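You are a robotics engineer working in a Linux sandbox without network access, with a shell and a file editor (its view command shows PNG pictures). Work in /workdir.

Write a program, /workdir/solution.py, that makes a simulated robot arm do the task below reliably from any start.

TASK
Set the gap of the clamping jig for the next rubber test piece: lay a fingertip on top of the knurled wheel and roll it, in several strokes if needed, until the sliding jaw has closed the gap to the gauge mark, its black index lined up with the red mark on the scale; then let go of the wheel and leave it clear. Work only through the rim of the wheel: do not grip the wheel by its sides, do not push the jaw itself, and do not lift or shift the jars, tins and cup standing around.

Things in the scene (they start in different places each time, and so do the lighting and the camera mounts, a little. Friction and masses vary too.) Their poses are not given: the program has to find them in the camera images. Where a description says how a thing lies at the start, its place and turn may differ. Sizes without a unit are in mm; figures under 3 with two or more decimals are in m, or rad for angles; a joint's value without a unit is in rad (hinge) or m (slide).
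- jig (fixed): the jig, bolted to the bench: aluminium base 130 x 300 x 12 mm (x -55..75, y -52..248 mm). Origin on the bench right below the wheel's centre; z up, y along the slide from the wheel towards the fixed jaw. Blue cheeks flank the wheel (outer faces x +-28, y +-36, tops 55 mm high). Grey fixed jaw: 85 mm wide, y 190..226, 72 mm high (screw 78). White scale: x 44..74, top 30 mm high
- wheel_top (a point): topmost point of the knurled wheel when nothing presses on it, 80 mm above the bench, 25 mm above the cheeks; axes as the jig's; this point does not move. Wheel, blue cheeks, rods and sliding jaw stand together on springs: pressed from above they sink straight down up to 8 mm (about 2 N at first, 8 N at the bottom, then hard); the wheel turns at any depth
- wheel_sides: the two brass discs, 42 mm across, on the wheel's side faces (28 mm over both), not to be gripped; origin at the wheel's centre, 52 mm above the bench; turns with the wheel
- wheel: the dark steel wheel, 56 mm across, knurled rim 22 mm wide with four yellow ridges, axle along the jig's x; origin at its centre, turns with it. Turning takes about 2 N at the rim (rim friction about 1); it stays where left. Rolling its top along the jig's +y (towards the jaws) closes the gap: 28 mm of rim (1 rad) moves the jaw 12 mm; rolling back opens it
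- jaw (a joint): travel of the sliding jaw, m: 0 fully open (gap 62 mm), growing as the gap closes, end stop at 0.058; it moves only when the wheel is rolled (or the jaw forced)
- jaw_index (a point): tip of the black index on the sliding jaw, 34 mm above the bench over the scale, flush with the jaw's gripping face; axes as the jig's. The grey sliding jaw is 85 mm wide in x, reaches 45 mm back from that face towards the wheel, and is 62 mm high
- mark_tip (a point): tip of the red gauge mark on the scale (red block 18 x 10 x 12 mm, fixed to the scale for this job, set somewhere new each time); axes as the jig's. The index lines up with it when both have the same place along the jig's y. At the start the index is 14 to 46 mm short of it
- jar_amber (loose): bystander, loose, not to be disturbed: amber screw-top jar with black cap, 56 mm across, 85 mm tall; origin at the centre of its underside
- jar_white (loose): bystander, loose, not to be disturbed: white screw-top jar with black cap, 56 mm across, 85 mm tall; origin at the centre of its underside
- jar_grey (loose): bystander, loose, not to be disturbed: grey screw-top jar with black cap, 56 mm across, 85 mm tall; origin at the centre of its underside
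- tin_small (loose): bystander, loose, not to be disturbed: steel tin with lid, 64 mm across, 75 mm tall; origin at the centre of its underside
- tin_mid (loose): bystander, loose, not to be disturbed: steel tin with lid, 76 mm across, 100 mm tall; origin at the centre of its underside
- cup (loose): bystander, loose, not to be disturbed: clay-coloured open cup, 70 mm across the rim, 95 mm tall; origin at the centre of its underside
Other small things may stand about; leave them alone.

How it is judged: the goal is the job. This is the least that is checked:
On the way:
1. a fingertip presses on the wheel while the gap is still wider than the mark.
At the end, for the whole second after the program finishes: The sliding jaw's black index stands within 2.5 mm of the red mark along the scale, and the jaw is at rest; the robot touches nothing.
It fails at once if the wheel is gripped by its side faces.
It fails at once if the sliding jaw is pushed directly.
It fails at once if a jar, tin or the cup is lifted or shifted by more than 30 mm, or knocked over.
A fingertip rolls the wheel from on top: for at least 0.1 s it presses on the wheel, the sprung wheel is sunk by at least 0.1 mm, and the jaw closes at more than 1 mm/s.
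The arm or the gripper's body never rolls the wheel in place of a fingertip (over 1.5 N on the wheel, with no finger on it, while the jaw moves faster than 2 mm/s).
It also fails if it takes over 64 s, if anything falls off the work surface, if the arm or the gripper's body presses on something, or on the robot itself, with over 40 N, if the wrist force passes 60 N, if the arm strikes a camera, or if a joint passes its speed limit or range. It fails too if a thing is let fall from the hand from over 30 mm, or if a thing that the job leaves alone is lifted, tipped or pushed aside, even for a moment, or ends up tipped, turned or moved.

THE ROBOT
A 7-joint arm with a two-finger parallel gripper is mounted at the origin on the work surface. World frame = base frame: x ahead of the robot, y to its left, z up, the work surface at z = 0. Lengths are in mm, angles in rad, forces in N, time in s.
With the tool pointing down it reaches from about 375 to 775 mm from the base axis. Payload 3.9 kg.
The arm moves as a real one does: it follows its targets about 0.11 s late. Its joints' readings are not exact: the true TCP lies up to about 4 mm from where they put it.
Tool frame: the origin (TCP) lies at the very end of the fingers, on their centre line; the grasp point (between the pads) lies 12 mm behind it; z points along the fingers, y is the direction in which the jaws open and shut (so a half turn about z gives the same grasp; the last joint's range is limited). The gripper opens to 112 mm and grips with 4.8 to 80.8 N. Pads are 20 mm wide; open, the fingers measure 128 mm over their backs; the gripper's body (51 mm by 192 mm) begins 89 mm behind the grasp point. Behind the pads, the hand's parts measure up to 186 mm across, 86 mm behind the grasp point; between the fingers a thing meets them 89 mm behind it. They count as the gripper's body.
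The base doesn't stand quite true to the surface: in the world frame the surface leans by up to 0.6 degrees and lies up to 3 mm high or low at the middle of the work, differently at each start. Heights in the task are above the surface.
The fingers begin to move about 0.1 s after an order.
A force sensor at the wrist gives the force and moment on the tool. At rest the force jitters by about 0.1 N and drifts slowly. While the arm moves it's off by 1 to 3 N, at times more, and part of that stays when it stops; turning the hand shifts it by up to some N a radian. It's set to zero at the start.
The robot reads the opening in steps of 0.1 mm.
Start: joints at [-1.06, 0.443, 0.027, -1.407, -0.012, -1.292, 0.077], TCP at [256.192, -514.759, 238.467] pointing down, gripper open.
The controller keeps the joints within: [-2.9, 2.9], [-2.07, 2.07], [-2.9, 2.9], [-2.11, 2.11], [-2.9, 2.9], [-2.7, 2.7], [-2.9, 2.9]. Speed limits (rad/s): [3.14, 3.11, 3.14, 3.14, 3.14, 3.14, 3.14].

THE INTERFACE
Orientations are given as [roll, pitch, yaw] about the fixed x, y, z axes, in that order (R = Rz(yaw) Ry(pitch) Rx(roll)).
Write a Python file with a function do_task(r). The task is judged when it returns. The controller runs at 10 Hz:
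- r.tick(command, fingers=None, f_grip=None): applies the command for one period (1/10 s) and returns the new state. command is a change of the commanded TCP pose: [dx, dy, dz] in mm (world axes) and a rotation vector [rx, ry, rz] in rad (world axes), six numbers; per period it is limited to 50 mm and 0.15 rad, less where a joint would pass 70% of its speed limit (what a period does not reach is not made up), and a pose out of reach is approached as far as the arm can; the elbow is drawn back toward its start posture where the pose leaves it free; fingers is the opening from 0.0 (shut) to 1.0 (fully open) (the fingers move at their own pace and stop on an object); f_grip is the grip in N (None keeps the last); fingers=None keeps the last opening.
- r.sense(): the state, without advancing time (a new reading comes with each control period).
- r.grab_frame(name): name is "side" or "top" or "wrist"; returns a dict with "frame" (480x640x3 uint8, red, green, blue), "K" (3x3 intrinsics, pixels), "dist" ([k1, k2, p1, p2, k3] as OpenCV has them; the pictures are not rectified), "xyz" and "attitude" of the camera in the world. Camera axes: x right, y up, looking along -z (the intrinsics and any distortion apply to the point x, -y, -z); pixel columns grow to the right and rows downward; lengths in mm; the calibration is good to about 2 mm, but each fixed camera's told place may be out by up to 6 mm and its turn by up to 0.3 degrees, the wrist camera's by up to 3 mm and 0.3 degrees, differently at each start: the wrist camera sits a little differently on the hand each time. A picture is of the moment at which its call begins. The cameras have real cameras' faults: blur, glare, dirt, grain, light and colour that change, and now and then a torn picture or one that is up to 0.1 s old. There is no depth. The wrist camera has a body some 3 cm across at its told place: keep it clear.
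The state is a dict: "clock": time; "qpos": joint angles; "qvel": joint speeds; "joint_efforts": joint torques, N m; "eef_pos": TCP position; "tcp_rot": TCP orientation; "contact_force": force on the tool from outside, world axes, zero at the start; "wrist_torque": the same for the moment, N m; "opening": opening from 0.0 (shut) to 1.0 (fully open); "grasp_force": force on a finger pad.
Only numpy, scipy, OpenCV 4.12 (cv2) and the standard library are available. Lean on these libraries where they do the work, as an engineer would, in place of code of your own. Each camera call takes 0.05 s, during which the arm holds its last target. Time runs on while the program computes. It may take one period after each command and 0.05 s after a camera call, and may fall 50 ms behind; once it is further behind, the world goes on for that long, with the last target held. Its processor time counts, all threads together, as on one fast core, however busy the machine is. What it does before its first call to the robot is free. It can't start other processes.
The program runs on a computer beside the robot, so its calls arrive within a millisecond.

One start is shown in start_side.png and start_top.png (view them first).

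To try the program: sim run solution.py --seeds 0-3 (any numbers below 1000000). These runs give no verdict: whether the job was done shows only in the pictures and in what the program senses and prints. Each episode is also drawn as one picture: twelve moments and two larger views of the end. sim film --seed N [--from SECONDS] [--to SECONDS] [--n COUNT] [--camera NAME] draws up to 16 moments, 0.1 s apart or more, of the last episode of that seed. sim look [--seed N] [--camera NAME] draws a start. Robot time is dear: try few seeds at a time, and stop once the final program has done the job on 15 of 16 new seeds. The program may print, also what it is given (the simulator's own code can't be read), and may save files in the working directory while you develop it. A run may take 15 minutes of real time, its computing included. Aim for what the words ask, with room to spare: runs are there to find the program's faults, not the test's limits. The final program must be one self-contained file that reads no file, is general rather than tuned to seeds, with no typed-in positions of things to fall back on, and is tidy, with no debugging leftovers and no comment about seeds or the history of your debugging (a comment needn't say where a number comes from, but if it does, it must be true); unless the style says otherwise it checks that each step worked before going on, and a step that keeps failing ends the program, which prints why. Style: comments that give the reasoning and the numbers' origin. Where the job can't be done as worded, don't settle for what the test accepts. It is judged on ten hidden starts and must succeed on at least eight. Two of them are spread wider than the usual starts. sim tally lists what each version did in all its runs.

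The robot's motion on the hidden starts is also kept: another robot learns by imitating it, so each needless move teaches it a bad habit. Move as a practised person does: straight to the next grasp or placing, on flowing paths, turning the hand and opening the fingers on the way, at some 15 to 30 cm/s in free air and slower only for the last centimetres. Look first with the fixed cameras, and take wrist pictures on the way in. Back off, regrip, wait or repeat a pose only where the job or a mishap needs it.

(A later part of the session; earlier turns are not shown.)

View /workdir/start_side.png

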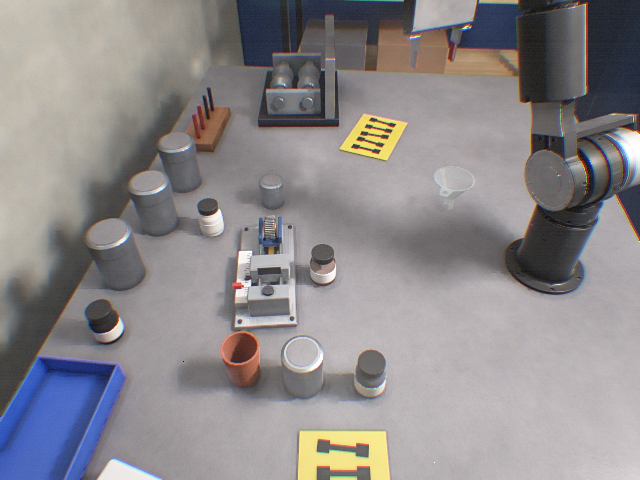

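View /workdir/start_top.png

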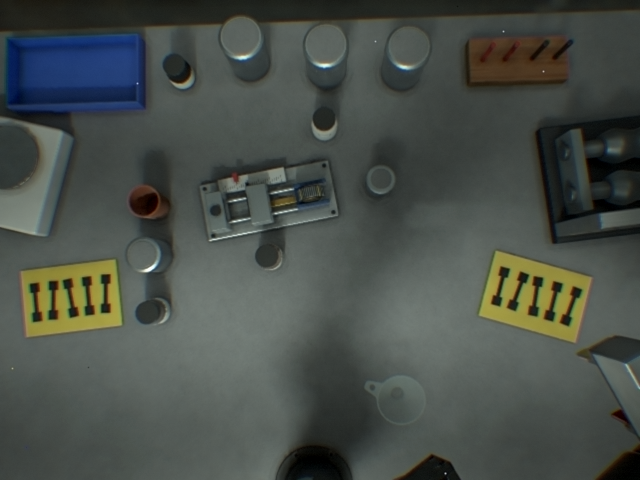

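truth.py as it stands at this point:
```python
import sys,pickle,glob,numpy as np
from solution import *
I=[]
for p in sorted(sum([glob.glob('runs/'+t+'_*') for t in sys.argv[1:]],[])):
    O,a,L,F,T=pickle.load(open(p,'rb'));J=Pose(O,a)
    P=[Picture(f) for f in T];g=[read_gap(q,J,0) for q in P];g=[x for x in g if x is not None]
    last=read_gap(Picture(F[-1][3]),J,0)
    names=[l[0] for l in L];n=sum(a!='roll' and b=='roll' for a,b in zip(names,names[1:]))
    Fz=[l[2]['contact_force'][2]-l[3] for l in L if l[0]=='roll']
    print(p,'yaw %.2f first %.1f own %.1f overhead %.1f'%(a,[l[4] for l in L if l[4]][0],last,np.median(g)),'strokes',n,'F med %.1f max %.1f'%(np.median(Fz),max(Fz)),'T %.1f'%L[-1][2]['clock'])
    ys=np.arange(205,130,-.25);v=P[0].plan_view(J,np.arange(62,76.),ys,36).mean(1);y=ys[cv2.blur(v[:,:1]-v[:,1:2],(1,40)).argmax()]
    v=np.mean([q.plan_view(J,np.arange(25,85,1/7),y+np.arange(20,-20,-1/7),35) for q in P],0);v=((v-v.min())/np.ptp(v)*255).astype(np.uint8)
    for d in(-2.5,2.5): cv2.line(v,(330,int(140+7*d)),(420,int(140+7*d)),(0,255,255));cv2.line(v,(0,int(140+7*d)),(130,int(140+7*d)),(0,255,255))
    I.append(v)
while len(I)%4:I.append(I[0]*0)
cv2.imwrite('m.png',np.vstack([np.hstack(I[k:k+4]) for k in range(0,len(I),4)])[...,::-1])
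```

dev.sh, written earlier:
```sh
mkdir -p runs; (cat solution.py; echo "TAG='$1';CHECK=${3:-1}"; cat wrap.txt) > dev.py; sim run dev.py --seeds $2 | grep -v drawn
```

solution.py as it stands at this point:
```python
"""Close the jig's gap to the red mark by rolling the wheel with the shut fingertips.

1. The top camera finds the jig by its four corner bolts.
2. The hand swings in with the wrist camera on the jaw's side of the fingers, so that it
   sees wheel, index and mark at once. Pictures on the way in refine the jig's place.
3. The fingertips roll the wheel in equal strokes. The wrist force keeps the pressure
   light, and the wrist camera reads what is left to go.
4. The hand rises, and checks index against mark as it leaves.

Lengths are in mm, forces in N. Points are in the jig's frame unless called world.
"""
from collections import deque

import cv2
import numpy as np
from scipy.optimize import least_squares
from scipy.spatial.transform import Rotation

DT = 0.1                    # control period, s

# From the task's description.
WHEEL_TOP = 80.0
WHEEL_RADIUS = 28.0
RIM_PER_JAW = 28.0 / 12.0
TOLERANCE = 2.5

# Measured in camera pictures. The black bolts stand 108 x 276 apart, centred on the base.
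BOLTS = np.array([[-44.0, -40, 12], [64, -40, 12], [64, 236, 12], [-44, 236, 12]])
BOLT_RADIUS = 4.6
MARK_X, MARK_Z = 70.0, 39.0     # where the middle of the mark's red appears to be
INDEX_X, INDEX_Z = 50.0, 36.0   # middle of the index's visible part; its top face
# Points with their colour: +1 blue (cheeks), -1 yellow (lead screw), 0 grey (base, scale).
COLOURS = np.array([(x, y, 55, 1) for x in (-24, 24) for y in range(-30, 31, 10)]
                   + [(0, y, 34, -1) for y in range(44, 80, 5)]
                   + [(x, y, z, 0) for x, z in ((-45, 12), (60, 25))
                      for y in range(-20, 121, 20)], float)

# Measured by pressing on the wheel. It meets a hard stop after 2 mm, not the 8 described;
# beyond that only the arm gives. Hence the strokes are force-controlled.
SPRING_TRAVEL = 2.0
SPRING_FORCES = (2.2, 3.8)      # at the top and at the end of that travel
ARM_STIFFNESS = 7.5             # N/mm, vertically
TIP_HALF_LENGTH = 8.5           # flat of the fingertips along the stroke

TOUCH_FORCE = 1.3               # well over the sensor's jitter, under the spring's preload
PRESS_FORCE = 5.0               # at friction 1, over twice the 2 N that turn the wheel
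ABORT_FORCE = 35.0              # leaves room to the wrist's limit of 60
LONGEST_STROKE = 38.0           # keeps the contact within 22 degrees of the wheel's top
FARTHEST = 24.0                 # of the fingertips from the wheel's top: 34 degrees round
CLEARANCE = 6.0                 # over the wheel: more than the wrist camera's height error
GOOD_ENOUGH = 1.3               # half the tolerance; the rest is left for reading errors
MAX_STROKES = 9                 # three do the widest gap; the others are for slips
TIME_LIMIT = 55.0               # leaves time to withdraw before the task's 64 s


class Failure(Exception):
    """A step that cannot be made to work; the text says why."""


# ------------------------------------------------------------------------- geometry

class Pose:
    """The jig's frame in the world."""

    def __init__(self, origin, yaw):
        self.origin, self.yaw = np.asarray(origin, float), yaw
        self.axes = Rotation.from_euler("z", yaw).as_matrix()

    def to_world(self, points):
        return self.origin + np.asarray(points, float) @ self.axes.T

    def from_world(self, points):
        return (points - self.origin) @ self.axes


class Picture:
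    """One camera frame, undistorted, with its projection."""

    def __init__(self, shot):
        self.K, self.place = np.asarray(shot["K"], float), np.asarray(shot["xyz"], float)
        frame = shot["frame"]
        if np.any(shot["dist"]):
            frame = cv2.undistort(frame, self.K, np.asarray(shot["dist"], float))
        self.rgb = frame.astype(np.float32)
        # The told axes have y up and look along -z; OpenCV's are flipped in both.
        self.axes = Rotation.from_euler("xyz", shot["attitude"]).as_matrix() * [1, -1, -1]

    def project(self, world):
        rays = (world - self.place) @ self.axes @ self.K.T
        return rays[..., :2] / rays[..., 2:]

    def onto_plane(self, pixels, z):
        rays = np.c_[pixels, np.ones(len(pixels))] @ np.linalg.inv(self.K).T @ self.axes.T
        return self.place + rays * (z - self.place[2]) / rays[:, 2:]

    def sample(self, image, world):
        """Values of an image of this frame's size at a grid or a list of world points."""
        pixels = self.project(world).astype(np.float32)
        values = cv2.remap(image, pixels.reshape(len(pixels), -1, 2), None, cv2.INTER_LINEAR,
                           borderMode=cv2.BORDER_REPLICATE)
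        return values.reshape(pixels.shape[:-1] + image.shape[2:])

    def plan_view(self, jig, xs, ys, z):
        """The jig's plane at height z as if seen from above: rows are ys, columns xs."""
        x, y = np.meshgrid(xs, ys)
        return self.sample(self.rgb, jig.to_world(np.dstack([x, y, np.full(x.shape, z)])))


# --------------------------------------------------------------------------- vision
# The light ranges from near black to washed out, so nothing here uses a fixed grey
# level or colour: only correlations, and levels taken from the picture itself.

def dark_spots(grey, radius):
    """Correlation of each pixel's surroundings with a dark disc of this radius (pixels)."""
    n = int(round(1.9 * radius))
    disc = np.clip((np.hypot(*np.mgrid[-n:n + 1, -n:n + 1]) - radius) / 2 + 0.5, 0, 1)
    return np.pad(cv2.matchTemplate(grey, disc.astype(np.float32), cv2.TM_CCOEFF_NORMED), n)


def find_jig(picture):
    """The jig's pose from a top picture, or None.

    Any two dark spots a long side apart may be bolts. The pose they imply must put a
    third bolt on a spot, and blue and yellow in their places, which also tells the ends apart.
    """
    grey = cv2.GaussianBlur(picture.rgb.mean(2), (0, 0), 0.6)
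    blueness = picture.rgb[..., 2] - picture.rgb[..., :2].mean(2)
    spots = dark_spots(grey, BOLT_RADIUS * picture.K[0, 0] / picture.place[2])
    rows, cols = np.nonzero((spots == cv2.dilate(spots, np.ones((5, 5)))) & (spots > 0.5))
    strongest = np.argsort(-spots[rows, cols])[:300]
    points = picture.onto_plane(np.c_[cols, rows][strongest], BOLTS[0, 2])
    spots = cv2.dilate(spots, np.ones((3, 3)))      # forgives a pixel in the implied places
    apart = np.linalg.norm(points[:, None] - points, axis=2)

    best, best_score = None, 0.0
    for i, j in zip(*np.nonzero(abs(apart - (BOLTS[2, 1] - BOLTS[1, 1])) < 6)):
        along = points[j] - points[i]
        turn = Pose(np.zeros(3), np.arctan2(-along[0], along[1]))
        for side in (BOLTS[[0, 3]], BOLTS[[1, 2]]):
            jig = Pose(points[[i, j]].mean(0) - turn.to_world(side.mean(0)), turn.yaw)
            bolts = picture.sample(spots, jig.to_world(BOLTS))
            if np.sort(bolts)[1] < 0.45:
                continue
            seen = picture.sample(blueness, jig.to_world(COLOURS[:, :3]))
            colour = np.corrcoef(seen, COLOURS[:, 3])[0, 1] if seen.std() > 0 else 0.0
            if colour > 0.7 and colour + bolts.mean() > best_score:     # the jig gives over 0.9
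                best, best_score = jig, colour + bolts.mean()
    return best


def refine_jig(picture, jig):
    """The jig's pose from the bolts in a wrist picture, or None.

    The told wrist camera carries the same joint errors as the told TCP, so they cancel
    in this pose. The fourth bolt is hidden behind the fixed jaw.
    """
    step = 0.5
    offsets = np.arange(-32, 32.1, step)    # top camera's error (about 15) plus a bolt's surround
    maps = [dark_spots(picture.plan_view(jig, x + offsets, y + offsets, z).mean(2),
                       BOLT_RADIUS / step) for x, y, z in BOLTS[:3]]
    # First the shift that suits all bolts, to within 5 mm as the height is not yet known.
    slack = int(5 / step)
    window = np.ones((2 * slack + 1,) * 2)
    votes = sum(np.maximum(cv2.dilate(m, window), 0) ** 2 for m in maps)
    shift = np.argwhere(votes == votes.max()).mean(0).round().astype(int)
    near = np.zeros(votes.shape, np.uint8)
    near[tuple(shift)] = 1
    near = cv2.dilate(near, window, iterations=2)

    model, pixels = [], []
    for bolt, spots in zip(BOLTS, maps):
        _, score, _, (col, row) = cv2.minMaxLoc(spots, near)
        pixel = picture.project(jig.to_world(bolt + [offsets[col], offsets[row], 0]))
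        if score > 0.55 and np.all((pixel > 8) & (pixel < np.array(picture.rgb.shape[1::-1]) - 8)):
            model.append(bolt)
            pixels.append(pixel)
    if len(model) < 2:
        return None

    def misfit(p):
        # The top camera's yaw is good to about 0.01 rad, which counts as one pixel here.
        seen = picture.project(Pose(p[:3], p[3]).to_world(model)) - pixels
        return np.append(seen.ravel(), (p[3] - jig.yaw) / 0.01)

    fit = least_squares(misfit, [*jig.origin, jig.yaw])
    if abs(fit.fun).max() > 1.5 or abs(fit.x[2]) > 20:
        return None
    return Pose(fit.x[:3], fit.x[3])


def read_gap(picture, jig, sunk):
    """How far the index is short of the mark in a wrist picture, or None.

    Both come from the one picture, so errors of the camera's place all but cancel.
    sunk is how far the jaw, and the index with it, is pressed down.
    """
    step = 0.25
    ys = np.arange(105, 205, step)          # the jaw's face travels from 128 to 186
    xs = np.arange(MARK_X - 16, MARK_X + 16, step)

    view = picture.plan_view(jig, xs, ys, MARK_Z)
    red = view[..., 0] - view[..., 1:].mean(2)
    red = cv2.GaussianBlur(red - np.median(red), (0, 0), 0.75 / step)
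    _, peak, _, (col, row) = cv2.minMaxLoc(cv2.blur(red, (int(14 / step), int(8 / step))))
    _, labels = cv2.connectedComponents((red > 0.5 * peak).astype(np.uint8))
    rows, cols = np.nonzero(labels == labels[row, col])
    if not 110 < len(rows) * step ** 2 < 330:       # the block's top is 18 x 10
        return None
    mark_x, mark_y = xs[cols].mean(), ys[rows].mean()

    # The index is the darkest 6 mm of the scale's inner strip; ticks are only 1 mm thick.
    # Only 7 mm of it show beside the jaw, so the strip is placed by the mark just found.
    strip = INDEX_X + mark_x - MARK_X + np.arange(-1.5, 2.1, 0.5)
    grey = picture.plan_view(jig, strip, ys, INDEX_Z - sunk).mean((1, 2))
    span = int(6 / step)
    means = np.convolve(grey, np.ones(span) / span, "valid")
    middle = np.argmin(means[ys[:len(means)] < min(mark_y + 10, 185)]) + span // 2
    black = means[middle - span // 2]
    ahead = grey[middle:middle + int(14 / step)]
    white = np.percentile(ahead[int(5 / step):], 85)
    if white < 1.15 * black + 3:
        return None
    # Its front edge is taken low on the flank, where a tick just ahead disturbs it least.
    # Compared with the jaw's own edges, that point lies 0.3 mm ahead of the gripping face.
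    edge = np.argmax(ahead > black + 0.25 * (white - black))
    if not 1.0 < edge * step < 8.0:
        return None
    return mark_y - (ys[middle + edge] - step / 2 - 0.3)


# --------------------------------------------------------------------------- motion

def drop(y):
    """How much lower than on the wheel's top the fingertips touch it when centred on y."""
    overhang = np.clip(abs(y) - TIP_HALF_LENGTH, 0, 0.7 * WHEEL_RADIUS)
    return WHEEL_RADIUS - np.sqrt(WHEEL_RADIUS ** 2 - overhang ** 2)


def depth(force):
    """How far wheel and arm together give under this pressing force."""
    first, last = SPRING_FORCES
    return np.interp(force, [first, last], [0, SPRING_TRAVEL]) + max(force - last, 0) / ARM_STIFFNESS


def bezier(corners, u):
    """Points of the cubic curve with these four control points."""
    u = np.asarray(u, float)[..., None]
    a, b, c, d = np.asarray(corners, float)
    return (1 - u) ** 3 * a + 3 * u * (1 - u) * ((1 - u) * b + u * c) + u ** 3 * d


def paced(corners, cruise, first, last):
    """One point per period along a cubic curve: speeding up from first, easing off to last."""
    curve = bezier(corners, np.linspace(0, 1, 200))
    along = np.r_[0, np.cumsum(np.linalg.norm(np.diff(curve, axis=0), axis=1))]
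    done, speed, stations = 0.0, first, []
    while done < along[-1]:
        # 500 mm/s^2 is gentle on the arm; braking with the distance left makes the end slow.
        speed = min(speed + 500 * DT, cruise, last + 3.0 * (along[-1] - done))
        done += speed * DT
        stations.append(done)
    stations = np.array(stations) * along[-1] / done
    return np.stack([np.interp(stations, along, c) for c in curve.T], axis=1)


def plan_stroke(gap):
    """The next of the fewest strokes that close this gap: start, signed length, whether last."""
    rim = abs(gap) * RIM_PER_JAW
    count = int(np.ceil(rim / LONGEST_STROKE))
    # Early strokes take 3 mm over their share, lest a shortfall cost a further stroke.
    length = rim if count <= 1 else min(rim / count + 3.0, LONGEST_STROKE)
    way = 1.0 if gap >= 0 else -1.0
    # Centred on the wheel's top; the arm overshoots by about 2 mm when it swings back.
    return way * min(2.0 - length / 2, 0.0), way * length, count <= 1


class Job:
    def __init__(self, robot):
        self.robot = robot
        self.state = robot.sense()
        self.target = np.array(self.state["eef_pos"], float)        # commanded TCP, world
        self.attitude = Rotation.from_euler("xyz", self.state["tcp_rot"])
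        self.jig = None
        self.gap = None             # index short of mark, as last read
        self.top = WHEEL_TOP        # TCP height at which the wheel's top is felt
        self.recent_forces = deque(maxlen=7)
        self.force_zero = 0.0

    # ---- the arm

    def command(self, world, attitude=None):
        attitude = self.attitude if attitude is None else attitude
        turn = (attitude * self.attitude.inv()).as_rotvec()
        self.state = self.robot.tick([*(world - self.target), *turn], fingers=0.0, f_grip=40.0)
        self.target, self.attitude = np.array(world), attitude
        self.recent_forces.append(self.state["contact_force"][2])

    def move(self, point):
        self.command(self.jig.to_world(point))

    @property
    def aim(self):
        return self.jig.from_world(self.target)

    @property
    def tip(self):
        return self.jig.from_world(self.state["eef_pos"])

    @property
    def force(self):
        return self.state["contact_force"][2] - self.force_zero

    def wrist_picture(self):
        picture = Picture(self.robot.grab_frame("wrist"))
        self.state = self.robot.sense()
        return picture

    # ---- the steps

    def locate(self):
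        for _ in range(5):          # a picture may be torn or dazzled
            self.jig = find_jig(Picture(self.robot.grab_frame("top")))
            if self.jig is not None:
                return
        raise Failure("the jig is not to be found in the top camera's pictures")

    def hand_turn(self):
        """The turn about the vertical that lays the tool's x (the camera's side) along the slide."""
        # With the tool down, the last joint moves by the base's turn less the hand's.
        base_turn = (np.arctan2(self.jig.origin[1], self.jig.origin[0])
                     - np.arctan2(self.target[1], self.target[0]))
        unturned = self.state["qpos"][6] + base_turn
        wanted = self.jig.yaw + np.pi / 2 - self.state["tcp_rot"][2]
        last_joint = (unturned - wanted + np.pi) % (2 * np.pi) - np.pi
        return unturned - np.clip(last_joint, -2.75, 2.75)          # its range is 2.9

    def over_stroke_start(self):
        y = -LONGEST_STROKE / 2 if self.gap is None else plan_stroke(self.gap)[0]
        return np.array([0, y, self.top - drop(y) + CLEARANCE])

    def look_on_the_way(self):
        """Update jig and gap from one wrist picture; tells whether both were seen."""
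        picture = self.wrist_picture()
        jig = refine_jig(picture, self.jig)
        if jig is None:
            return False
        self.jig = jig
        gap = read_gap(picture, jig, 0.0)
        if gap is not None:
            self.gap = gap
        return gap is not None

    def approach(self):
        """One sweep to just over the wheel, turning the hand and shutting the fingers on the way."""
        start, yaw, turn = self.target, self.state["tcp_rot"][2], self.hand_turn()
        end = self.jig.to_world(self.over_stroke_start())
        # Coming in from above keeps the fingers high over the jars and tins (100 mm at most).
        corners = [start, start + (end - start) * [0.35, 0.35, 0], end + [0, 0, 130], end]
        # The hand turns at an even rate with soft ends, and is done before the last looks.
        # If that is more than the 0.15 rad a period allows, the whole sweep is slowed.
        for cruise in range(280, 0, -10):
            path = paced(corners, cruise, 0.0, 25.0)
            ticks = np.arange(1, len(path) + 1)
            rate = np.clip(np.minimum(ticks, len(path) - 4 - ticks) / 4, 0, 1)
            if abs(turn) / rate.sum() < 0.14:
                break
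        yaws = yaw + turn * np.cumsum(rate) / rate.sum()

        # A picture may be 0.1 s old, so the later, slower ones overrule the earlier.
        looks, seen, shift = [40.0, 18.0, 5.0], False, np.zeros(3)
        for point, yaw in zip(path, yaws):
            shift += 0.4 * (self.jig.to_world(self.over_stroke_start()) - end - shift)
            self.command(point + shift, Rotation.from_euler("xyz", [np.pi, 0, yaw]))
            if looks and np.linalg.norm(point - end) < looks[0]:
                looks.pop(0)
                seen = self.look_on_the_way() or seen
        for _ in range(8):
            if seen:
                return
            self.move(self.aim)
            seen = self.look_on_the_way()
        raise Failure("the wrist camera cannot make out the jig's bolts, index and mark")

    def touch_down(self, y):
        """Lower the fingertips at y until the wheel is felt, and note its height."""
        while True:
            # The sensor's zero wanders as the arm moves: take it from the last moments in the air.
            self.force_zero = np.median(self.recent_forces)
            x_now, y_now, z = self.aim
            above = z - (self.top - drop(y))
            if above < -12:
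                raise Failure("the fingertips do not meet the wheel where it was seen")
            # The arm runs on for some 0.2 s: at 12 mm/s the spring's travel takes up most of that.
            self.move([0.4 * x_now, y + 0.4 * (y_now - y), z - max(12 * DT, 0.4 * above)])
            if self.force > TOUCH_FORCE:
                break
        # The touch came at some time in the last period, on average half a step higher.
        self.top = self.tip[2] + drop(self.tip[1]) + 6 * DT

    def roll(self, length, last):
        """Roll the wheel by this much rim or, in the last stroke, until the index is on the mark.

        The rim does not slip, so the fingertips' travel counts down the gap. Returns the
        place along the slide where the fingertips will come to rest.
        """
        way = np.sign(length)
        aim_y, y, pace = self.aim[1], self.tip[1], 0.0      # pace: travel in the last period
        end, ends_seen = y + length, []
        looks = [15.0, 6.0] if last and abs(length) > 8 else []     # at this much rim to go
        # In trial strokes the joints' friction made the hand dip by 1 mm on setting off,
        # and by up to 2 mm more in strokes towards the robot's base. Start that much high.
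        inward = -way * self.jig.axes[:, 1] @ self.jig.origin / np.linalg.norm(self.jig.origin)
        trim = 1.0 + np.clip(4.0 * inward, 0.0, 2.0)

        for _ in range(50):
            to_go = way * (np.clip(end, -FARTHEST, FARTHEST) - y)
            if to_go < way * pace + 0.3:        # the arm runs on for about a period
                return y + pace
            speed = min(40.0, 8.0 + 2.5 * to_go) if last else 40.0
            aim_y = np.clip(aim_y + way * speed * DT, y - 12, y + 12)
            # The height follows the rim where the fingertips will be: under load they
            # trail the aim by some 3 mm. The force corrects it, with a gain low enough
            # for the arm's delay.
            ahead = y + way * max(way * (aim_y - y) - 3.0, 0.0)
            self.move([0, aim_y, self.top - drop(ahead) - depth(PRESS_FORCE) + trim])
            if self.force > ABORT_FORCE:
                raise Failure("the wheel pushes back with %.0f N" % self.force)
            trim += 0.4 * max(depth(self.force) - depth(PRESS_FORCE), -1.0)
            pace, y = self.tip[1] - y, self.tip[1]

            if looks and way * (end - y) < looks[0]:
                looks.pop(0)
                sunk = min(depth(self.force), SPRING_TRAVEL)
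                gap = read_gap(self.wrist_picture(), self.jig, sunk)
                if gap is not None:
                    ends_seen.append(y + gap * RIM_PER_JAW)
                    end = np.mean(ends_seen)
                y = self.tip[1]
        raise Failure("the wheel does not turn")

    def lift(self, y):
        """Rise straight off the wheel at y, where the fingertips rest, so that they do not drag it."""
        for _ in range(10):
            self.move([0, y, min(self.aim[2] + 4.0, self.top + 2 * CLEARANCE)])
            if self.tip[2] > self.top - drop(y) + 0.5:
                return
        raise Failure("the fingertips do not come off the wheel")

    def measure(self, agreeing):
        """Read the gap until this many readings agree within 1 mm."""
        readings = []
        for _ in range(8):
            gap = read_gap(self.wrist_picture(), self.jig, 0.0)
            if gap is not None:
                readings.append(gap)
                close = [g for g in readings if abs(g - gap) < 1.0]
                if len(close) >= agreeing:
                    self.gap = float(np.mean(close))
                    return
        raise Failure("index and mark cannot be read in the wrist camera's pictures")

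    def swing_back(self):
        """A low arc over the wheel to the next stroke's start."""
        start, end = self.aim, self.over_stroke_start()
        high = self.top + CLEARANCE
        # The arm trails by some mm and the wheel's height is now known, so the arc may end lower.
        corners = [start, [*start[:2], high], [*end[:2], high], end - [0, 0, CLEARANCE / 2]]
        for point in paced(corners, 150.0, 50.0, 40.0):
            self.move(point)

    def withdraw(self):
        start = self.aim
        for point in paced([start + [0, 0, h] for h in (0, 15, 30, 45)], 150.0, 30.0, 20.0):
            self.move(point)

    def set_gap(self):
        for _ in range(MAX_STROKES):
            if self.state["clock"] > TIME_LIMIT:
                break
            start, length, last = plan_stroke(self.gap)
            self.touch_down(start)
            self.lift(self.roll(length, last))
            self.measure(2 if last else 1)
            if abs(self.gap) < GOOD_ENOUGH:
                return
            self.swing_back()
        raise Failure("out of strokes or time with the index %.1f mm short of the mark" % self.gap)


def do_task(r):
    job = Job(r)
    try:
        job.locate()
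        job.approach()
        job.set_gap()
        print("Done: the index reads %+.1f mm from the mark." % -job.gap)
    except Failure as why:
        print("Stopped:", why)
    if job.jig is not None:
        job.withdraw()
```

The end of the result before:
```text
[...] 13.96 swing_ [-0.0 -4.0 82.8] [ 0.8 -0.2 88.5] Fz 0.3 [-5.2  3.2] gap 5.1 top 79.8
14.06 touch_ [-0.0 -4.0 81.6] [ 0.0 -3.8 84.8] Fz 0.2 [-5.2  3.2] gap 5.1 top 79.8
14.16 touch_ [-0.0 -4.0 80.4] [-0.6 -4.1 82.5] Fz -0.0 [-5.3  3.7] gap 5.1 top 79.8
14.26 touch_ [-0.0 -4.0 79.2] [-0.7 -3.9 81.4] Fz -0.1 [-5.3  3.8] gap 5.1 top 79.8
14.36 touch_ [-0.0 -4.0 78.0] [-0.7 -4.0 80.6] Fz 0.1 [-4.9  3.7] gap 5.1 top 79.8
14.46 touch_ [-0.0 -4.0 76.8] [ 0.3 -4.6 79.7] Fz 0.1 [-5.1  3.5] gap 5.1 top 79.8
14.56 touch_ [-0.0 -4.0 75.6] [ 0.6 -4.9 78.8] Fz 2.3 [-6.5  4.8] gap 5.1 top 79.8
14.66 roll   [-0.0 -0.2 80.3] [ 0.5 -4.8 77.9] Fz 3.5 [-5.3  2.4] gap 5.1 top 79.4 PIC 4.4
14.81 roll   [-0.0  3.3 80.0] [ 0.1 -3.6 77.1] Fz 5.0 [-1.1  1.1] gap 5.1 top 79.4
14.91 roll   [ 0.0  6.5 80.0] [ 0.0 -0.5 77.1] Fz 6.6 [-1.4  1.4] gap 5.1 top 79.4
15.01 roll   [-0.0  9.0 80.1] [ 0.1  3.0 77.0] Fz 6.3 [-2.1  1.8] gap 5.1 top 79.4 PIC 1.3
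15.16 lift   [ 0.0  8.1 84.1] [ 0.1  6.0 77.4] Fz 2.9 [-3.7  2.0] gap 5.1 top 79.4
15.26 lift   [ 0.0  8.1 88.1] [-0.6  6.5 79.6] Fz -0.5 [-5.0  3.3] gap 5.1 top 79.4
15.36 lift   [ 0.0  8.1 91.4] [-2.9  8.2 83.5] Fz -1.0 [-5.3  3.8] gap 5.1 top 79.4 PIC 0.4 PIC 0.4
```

```bash
cd /workdir; cat > cmp.py <<'E'
import sys,pickle,glob,numpy as np
from solution import *
import matplotlib; matplotlib.use('Agg'); import matplotlib.pyplot as plt
E
cat > cmp.py <<'E'
import sys,pickle,glob,numpy as np
from solution import *
rows=[]
for p in sorted(sum([glob.glob('runs/'+t+'*') for t in sys.argv[1:]],[])):
    O,a,L,F,T=pickle.load(open(p,'rb'));J=Pose(O,a);r=[]
    for fs in ([f[3] for f in F[-2:]],T):
        P=[Picture(f) for f in fs];ys=np.arange(205,130,-.25);v=P[0].plan_view(J,np.arange(62,76.),ys,39).mean(1);y=ys[cv2.blur(v[:,:1]-v[:,1:2],(1,40)).argmax()]
        print(p,J.from_world(P[0].place).round(),y,[read_gap(q,J,0) for q in P][:2])
        v=np.mean([q.plan_view(J,np.arange(20,85,1/7),y+np.arange(20,-20,-1/7),36) for q in P],0);v=((v-v.min())/np.ptp(v))**.7*255;v=v.astype(np.uint8)
        for d in(-2.5,0,2.5): cv2.line(v,(420,int(140+7*d)),(455,int(140+7*d)),(0,255,255));cv2.line(v,(120,int(140+7*d)),(180,int(140+7*d)),(0,255,255))
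        r.append(v)
    rows.append(np.vstack(r))
cv2.imwrite('m.png',np.hstack(rows)[...,::-1])
E
python3 cmp.py b
```

View /workdir/m.png

```text
runs/b_437_-28.pkl [  9.  95. 269.] 172.25 [np.float64(-0.8119477911646413), np.float64(-0.6240270598966049)]
runs/b_437_-28.pkl [ 51. 168. 296.] 171.75 [np.float64(0.7606435643564566), np.float64(0.7160521140609717)]
runs/b_564_-136.pkl [  9.  93. 270.] 173.5 [np.float64(0.4756746156259908), np.float64(0.24387201735359554)]
runs/b_564_-136.pkl [ 51. 168. 296.] 173.5 [np.float64(1.7526267203759858), np.float64(1.768540268456377)]
runs/b_614_-113.pkl [  9.  97. 270.] 164.5 [np.float64(1.1314838300570784), np.float64(1.130184950995897)]
runs/b_614_-113.pkl [ 51. 168. 297.] 164.25 [np.float64(1.116082802547794), np.float64(1.1108369821488964)]
runs/b_637_-260.pkl [  7.  88. 275.] 173.5 [np.float64(0.4117417677643118), np.float64(0.35251024590164093)]
runs/b_637_-260.pkl [ 51. 168. 297.] 173.25 [np.float64(0.47277738886944576), np.float64(0.46923076923079066)]
```

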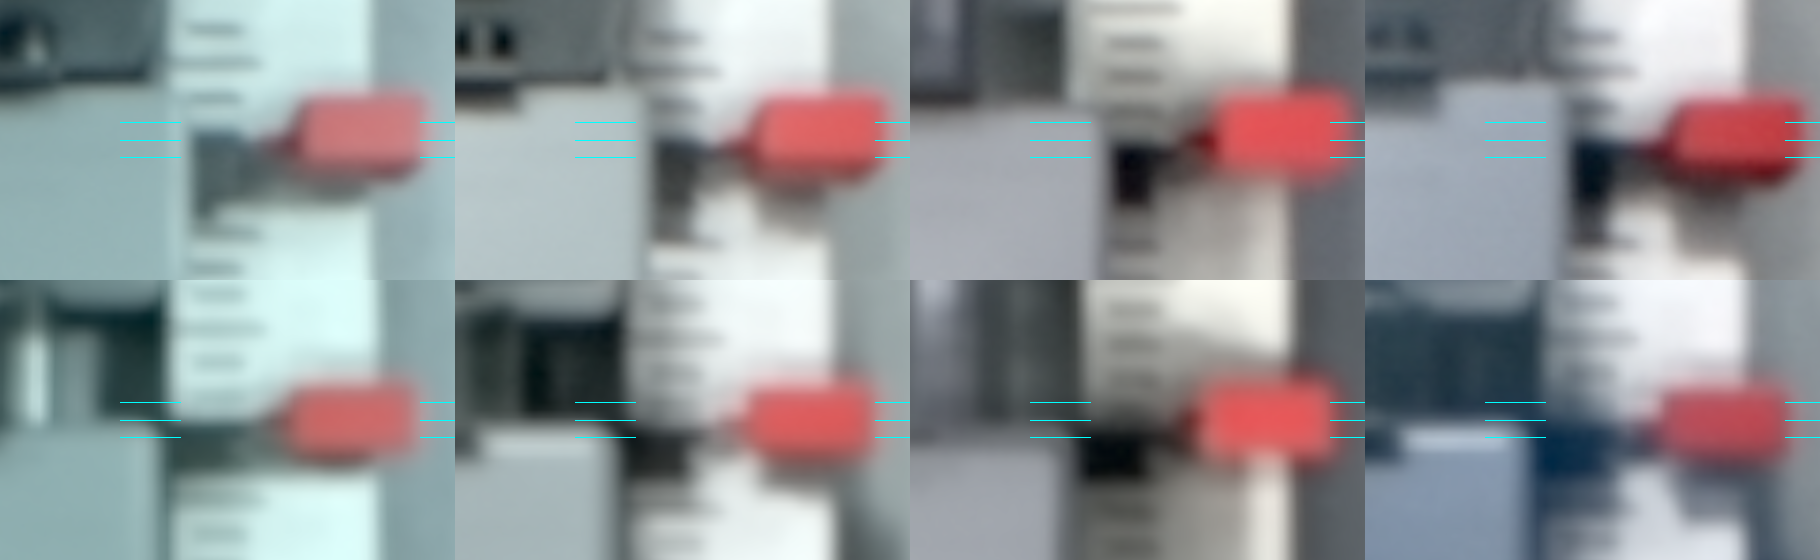

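```bash
cd /workdir; python3 - <<'E'
s=open('solution.py').read()
s=s.replace("INDEX_X, INDEX_Z = 50.0, 36.0","INDEX_X, INDEX_Z = 50.0, 38.0")
s=s.replace("PRESS_FORCE = 5.0               # at friction 1, over twice the 2 N that turn the wheel","PRESS_FORCE = 6.0               # at friction 1, three times the 2 N that turn the wheel")
s=s.replace("and by up to 2 mm more in","and by 1 mm or so more in").replace("np.clip(4.0 * inward, 0.0, 2.0)","np.clip(2.5 * inward, 0.0, 1.0)")
s=s.replace('''            trim += 0.4 * max(depth(self.force) - depth(PRESS_FORCE), -1.0)
            pace, y = self.tip[1] - y, self.tip[1]
''','''            pace, y = self.tip[1] - y, self.tip[1]
            trim += 0.45 * self.too_deep()
''')
s=s.replace('''    def roll(self, length, last):''','''    def too_deep(self):
        """By how much the fingertips press deeper than they should."""
        by_force = depth(self.force) - depth(PRESS_FORCE)
        if self.force > SPRING_FORCES[1]:
            return by_force
        # Off the stop the force changes too little to tell the depth; the height tells more.
        by_height = self.top - drop(self.tip[1]) - self.tip[2] - depth(PRESS_FORCE)
        return np.clip(by_height, -2.5, max(by_force, -0.8))

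    def roll(self, length, last):''')
s=s.replace("high = self.top + CLEARANCE\n","high = self.top + CLEARANCE + 2.0\n")
s=s.replace('''        for _ in range(10):
            self.move([0, y, min(self.aim[2] + 4.0, self.top + 2 * CLEARANCE)])
            if self.tip[2] > self.top - drop(y) + 0.5:''','''        for _ in range(10):
            self.move([0, y, min(self.aim[2] + 4.0, self.top + 2 * CLEARANCE)])
            if self.tip[2] > self.top - drop(y) + 1.5:''')
open('solution.py','w').write(s)
E
bash dev.sh c 9,14-20; python3 truth.py c; python3 cmp.py c >/dev/null; python3 -c "
import cv2,numpy as np
m=cv2.imread('m.png');cv2.imwrite('m.png',np.vstack([m[:,:1820],m[:,1820:]]))"
```

View /workdir/m.png

```text
seed 9: ran (12.66 s, 0.06 s of it while the program computed)
  peaks (forces smoothed over 0.04 s; joint_speed as a share of its limit): {'wrist_N': 12.56, 'joint_speed': 0.34}
  printed:
    Done: the index reads -0.6 mm from the mark.
    T 10.2
seed 14: ran (10.37 s, 0.07 s of it while the program computed)
  peaks (forces smoothed over 0.04 s; joint_speed as a share of its limit): {'wrist_N': 4.95, 'joint_speed': 0.3}
  printed:
    Done: the index reads +1.1 mm from the mark.
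    T 7.9
seed 15: ran (10.22 s, 0.07 s of it while the program computed)
  peaks (forces smoothed over 0.04 s; joint_speed as a share of its limit): {'wrist_N': 10.37, 'joint_speed': 0.27}
  printed:
    Done: the index reads +0.2 mm from the mark.
    T 7.7
seed 16: ran (8.15 s, 0.05 s of it while the program computed)
  peaks (forces smoothed over 0.04 s; joint_speed as a share of its limit): {'wrist_N': 8.9, 'joint_speed': 0.27}
  printed:
    Done: the index reads +0.1 mm from the mark.
    T 5.7
seed 17: ran (13.02 s, 0.07 s of it while the program computed)
  peaks (forces smoothed over 0.04 s; joint_speed as a share of its limit): {'wrist_N': 4.56, 'joint_speed': 0.28}
  printed:
    Done: the index reads +0.6 mm from the mark.
    T 10.4
seed 18: ran (9.81 s, 0.06 s of it while the program computed)
  peaks (forces smoothed over 0.04 s; joint_speed as a share of its limit): {'wrist_N': 12.33, 'joint_speed': 0.25}
  printed:
    Done: the index reads +0.4 mm from the mark.
    T 7.3
seed 19: ran (11.8 s)
  peaks (forces smoothed over 0.04 s; joint_speed as a share of its limit): {'wrist_N': 9.12, 'joint_speed': 0.23}
  printed:
    Done: the index reads -0.1 mm from the mark.
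    T 9.3
seed 20: ran (9.9 s, 0.05 s of it while the program computed)
  peaks (forces smoothed over 0.04 s; joint_speed as a share of its limit): {'wrist_N': 9.29, 'joint_speed': 0.3}
  printed:
    Done: the index reads +0.2 mm from the mark.
    T 7.4
8 run
runs/c_482_-28.pkl yaw -0.38 first 25.8 own -0.3 overhead -0.3 strokes 2 F med 6.6 max 11.2 T 7.3
runs/c_483_-70.pkl yaw 0.33 first 24.7 own -1.2 overhead -1.1 strokes 2 F med 3.0 max 3.6 T 7.9
runs/c_506_-166.pkl yaw -0.41 first 27.5 own -0.3 overhead -1.0 strokes 2 F med 3.5 max 7.9 T 7.7
runs/c_507_-17.pkl yaw -0.40 first 32.1 own 0.2 overhead -2.5 strokes 3 F med 3.4 max 7.9 T 9.3
runs/c_527_-155.pkl yaw -0.12 first 27.9 own -1.1 overhead -0.3 strokes 4 F med 2.7 max 3.4 T 10.4
runs/c_567_-218.pkl yaw 0.02 first 18.1 own -0.1 overhead -0.3 strokes 2 F med 3.4 max 9.2 T 7.4
runs/c_576_-100.pkl yaw -0.14 first 16.5 own -0.0 overhead -1.5 strokes 1 F med 3.0 max 7.6 T 5.7
runs/c_637_-260.pkl yaw 0.25 first 43.5 own 0.5 overhead -0.8 strokes 3 F med 6.2 max 11.7 T 10.2
```

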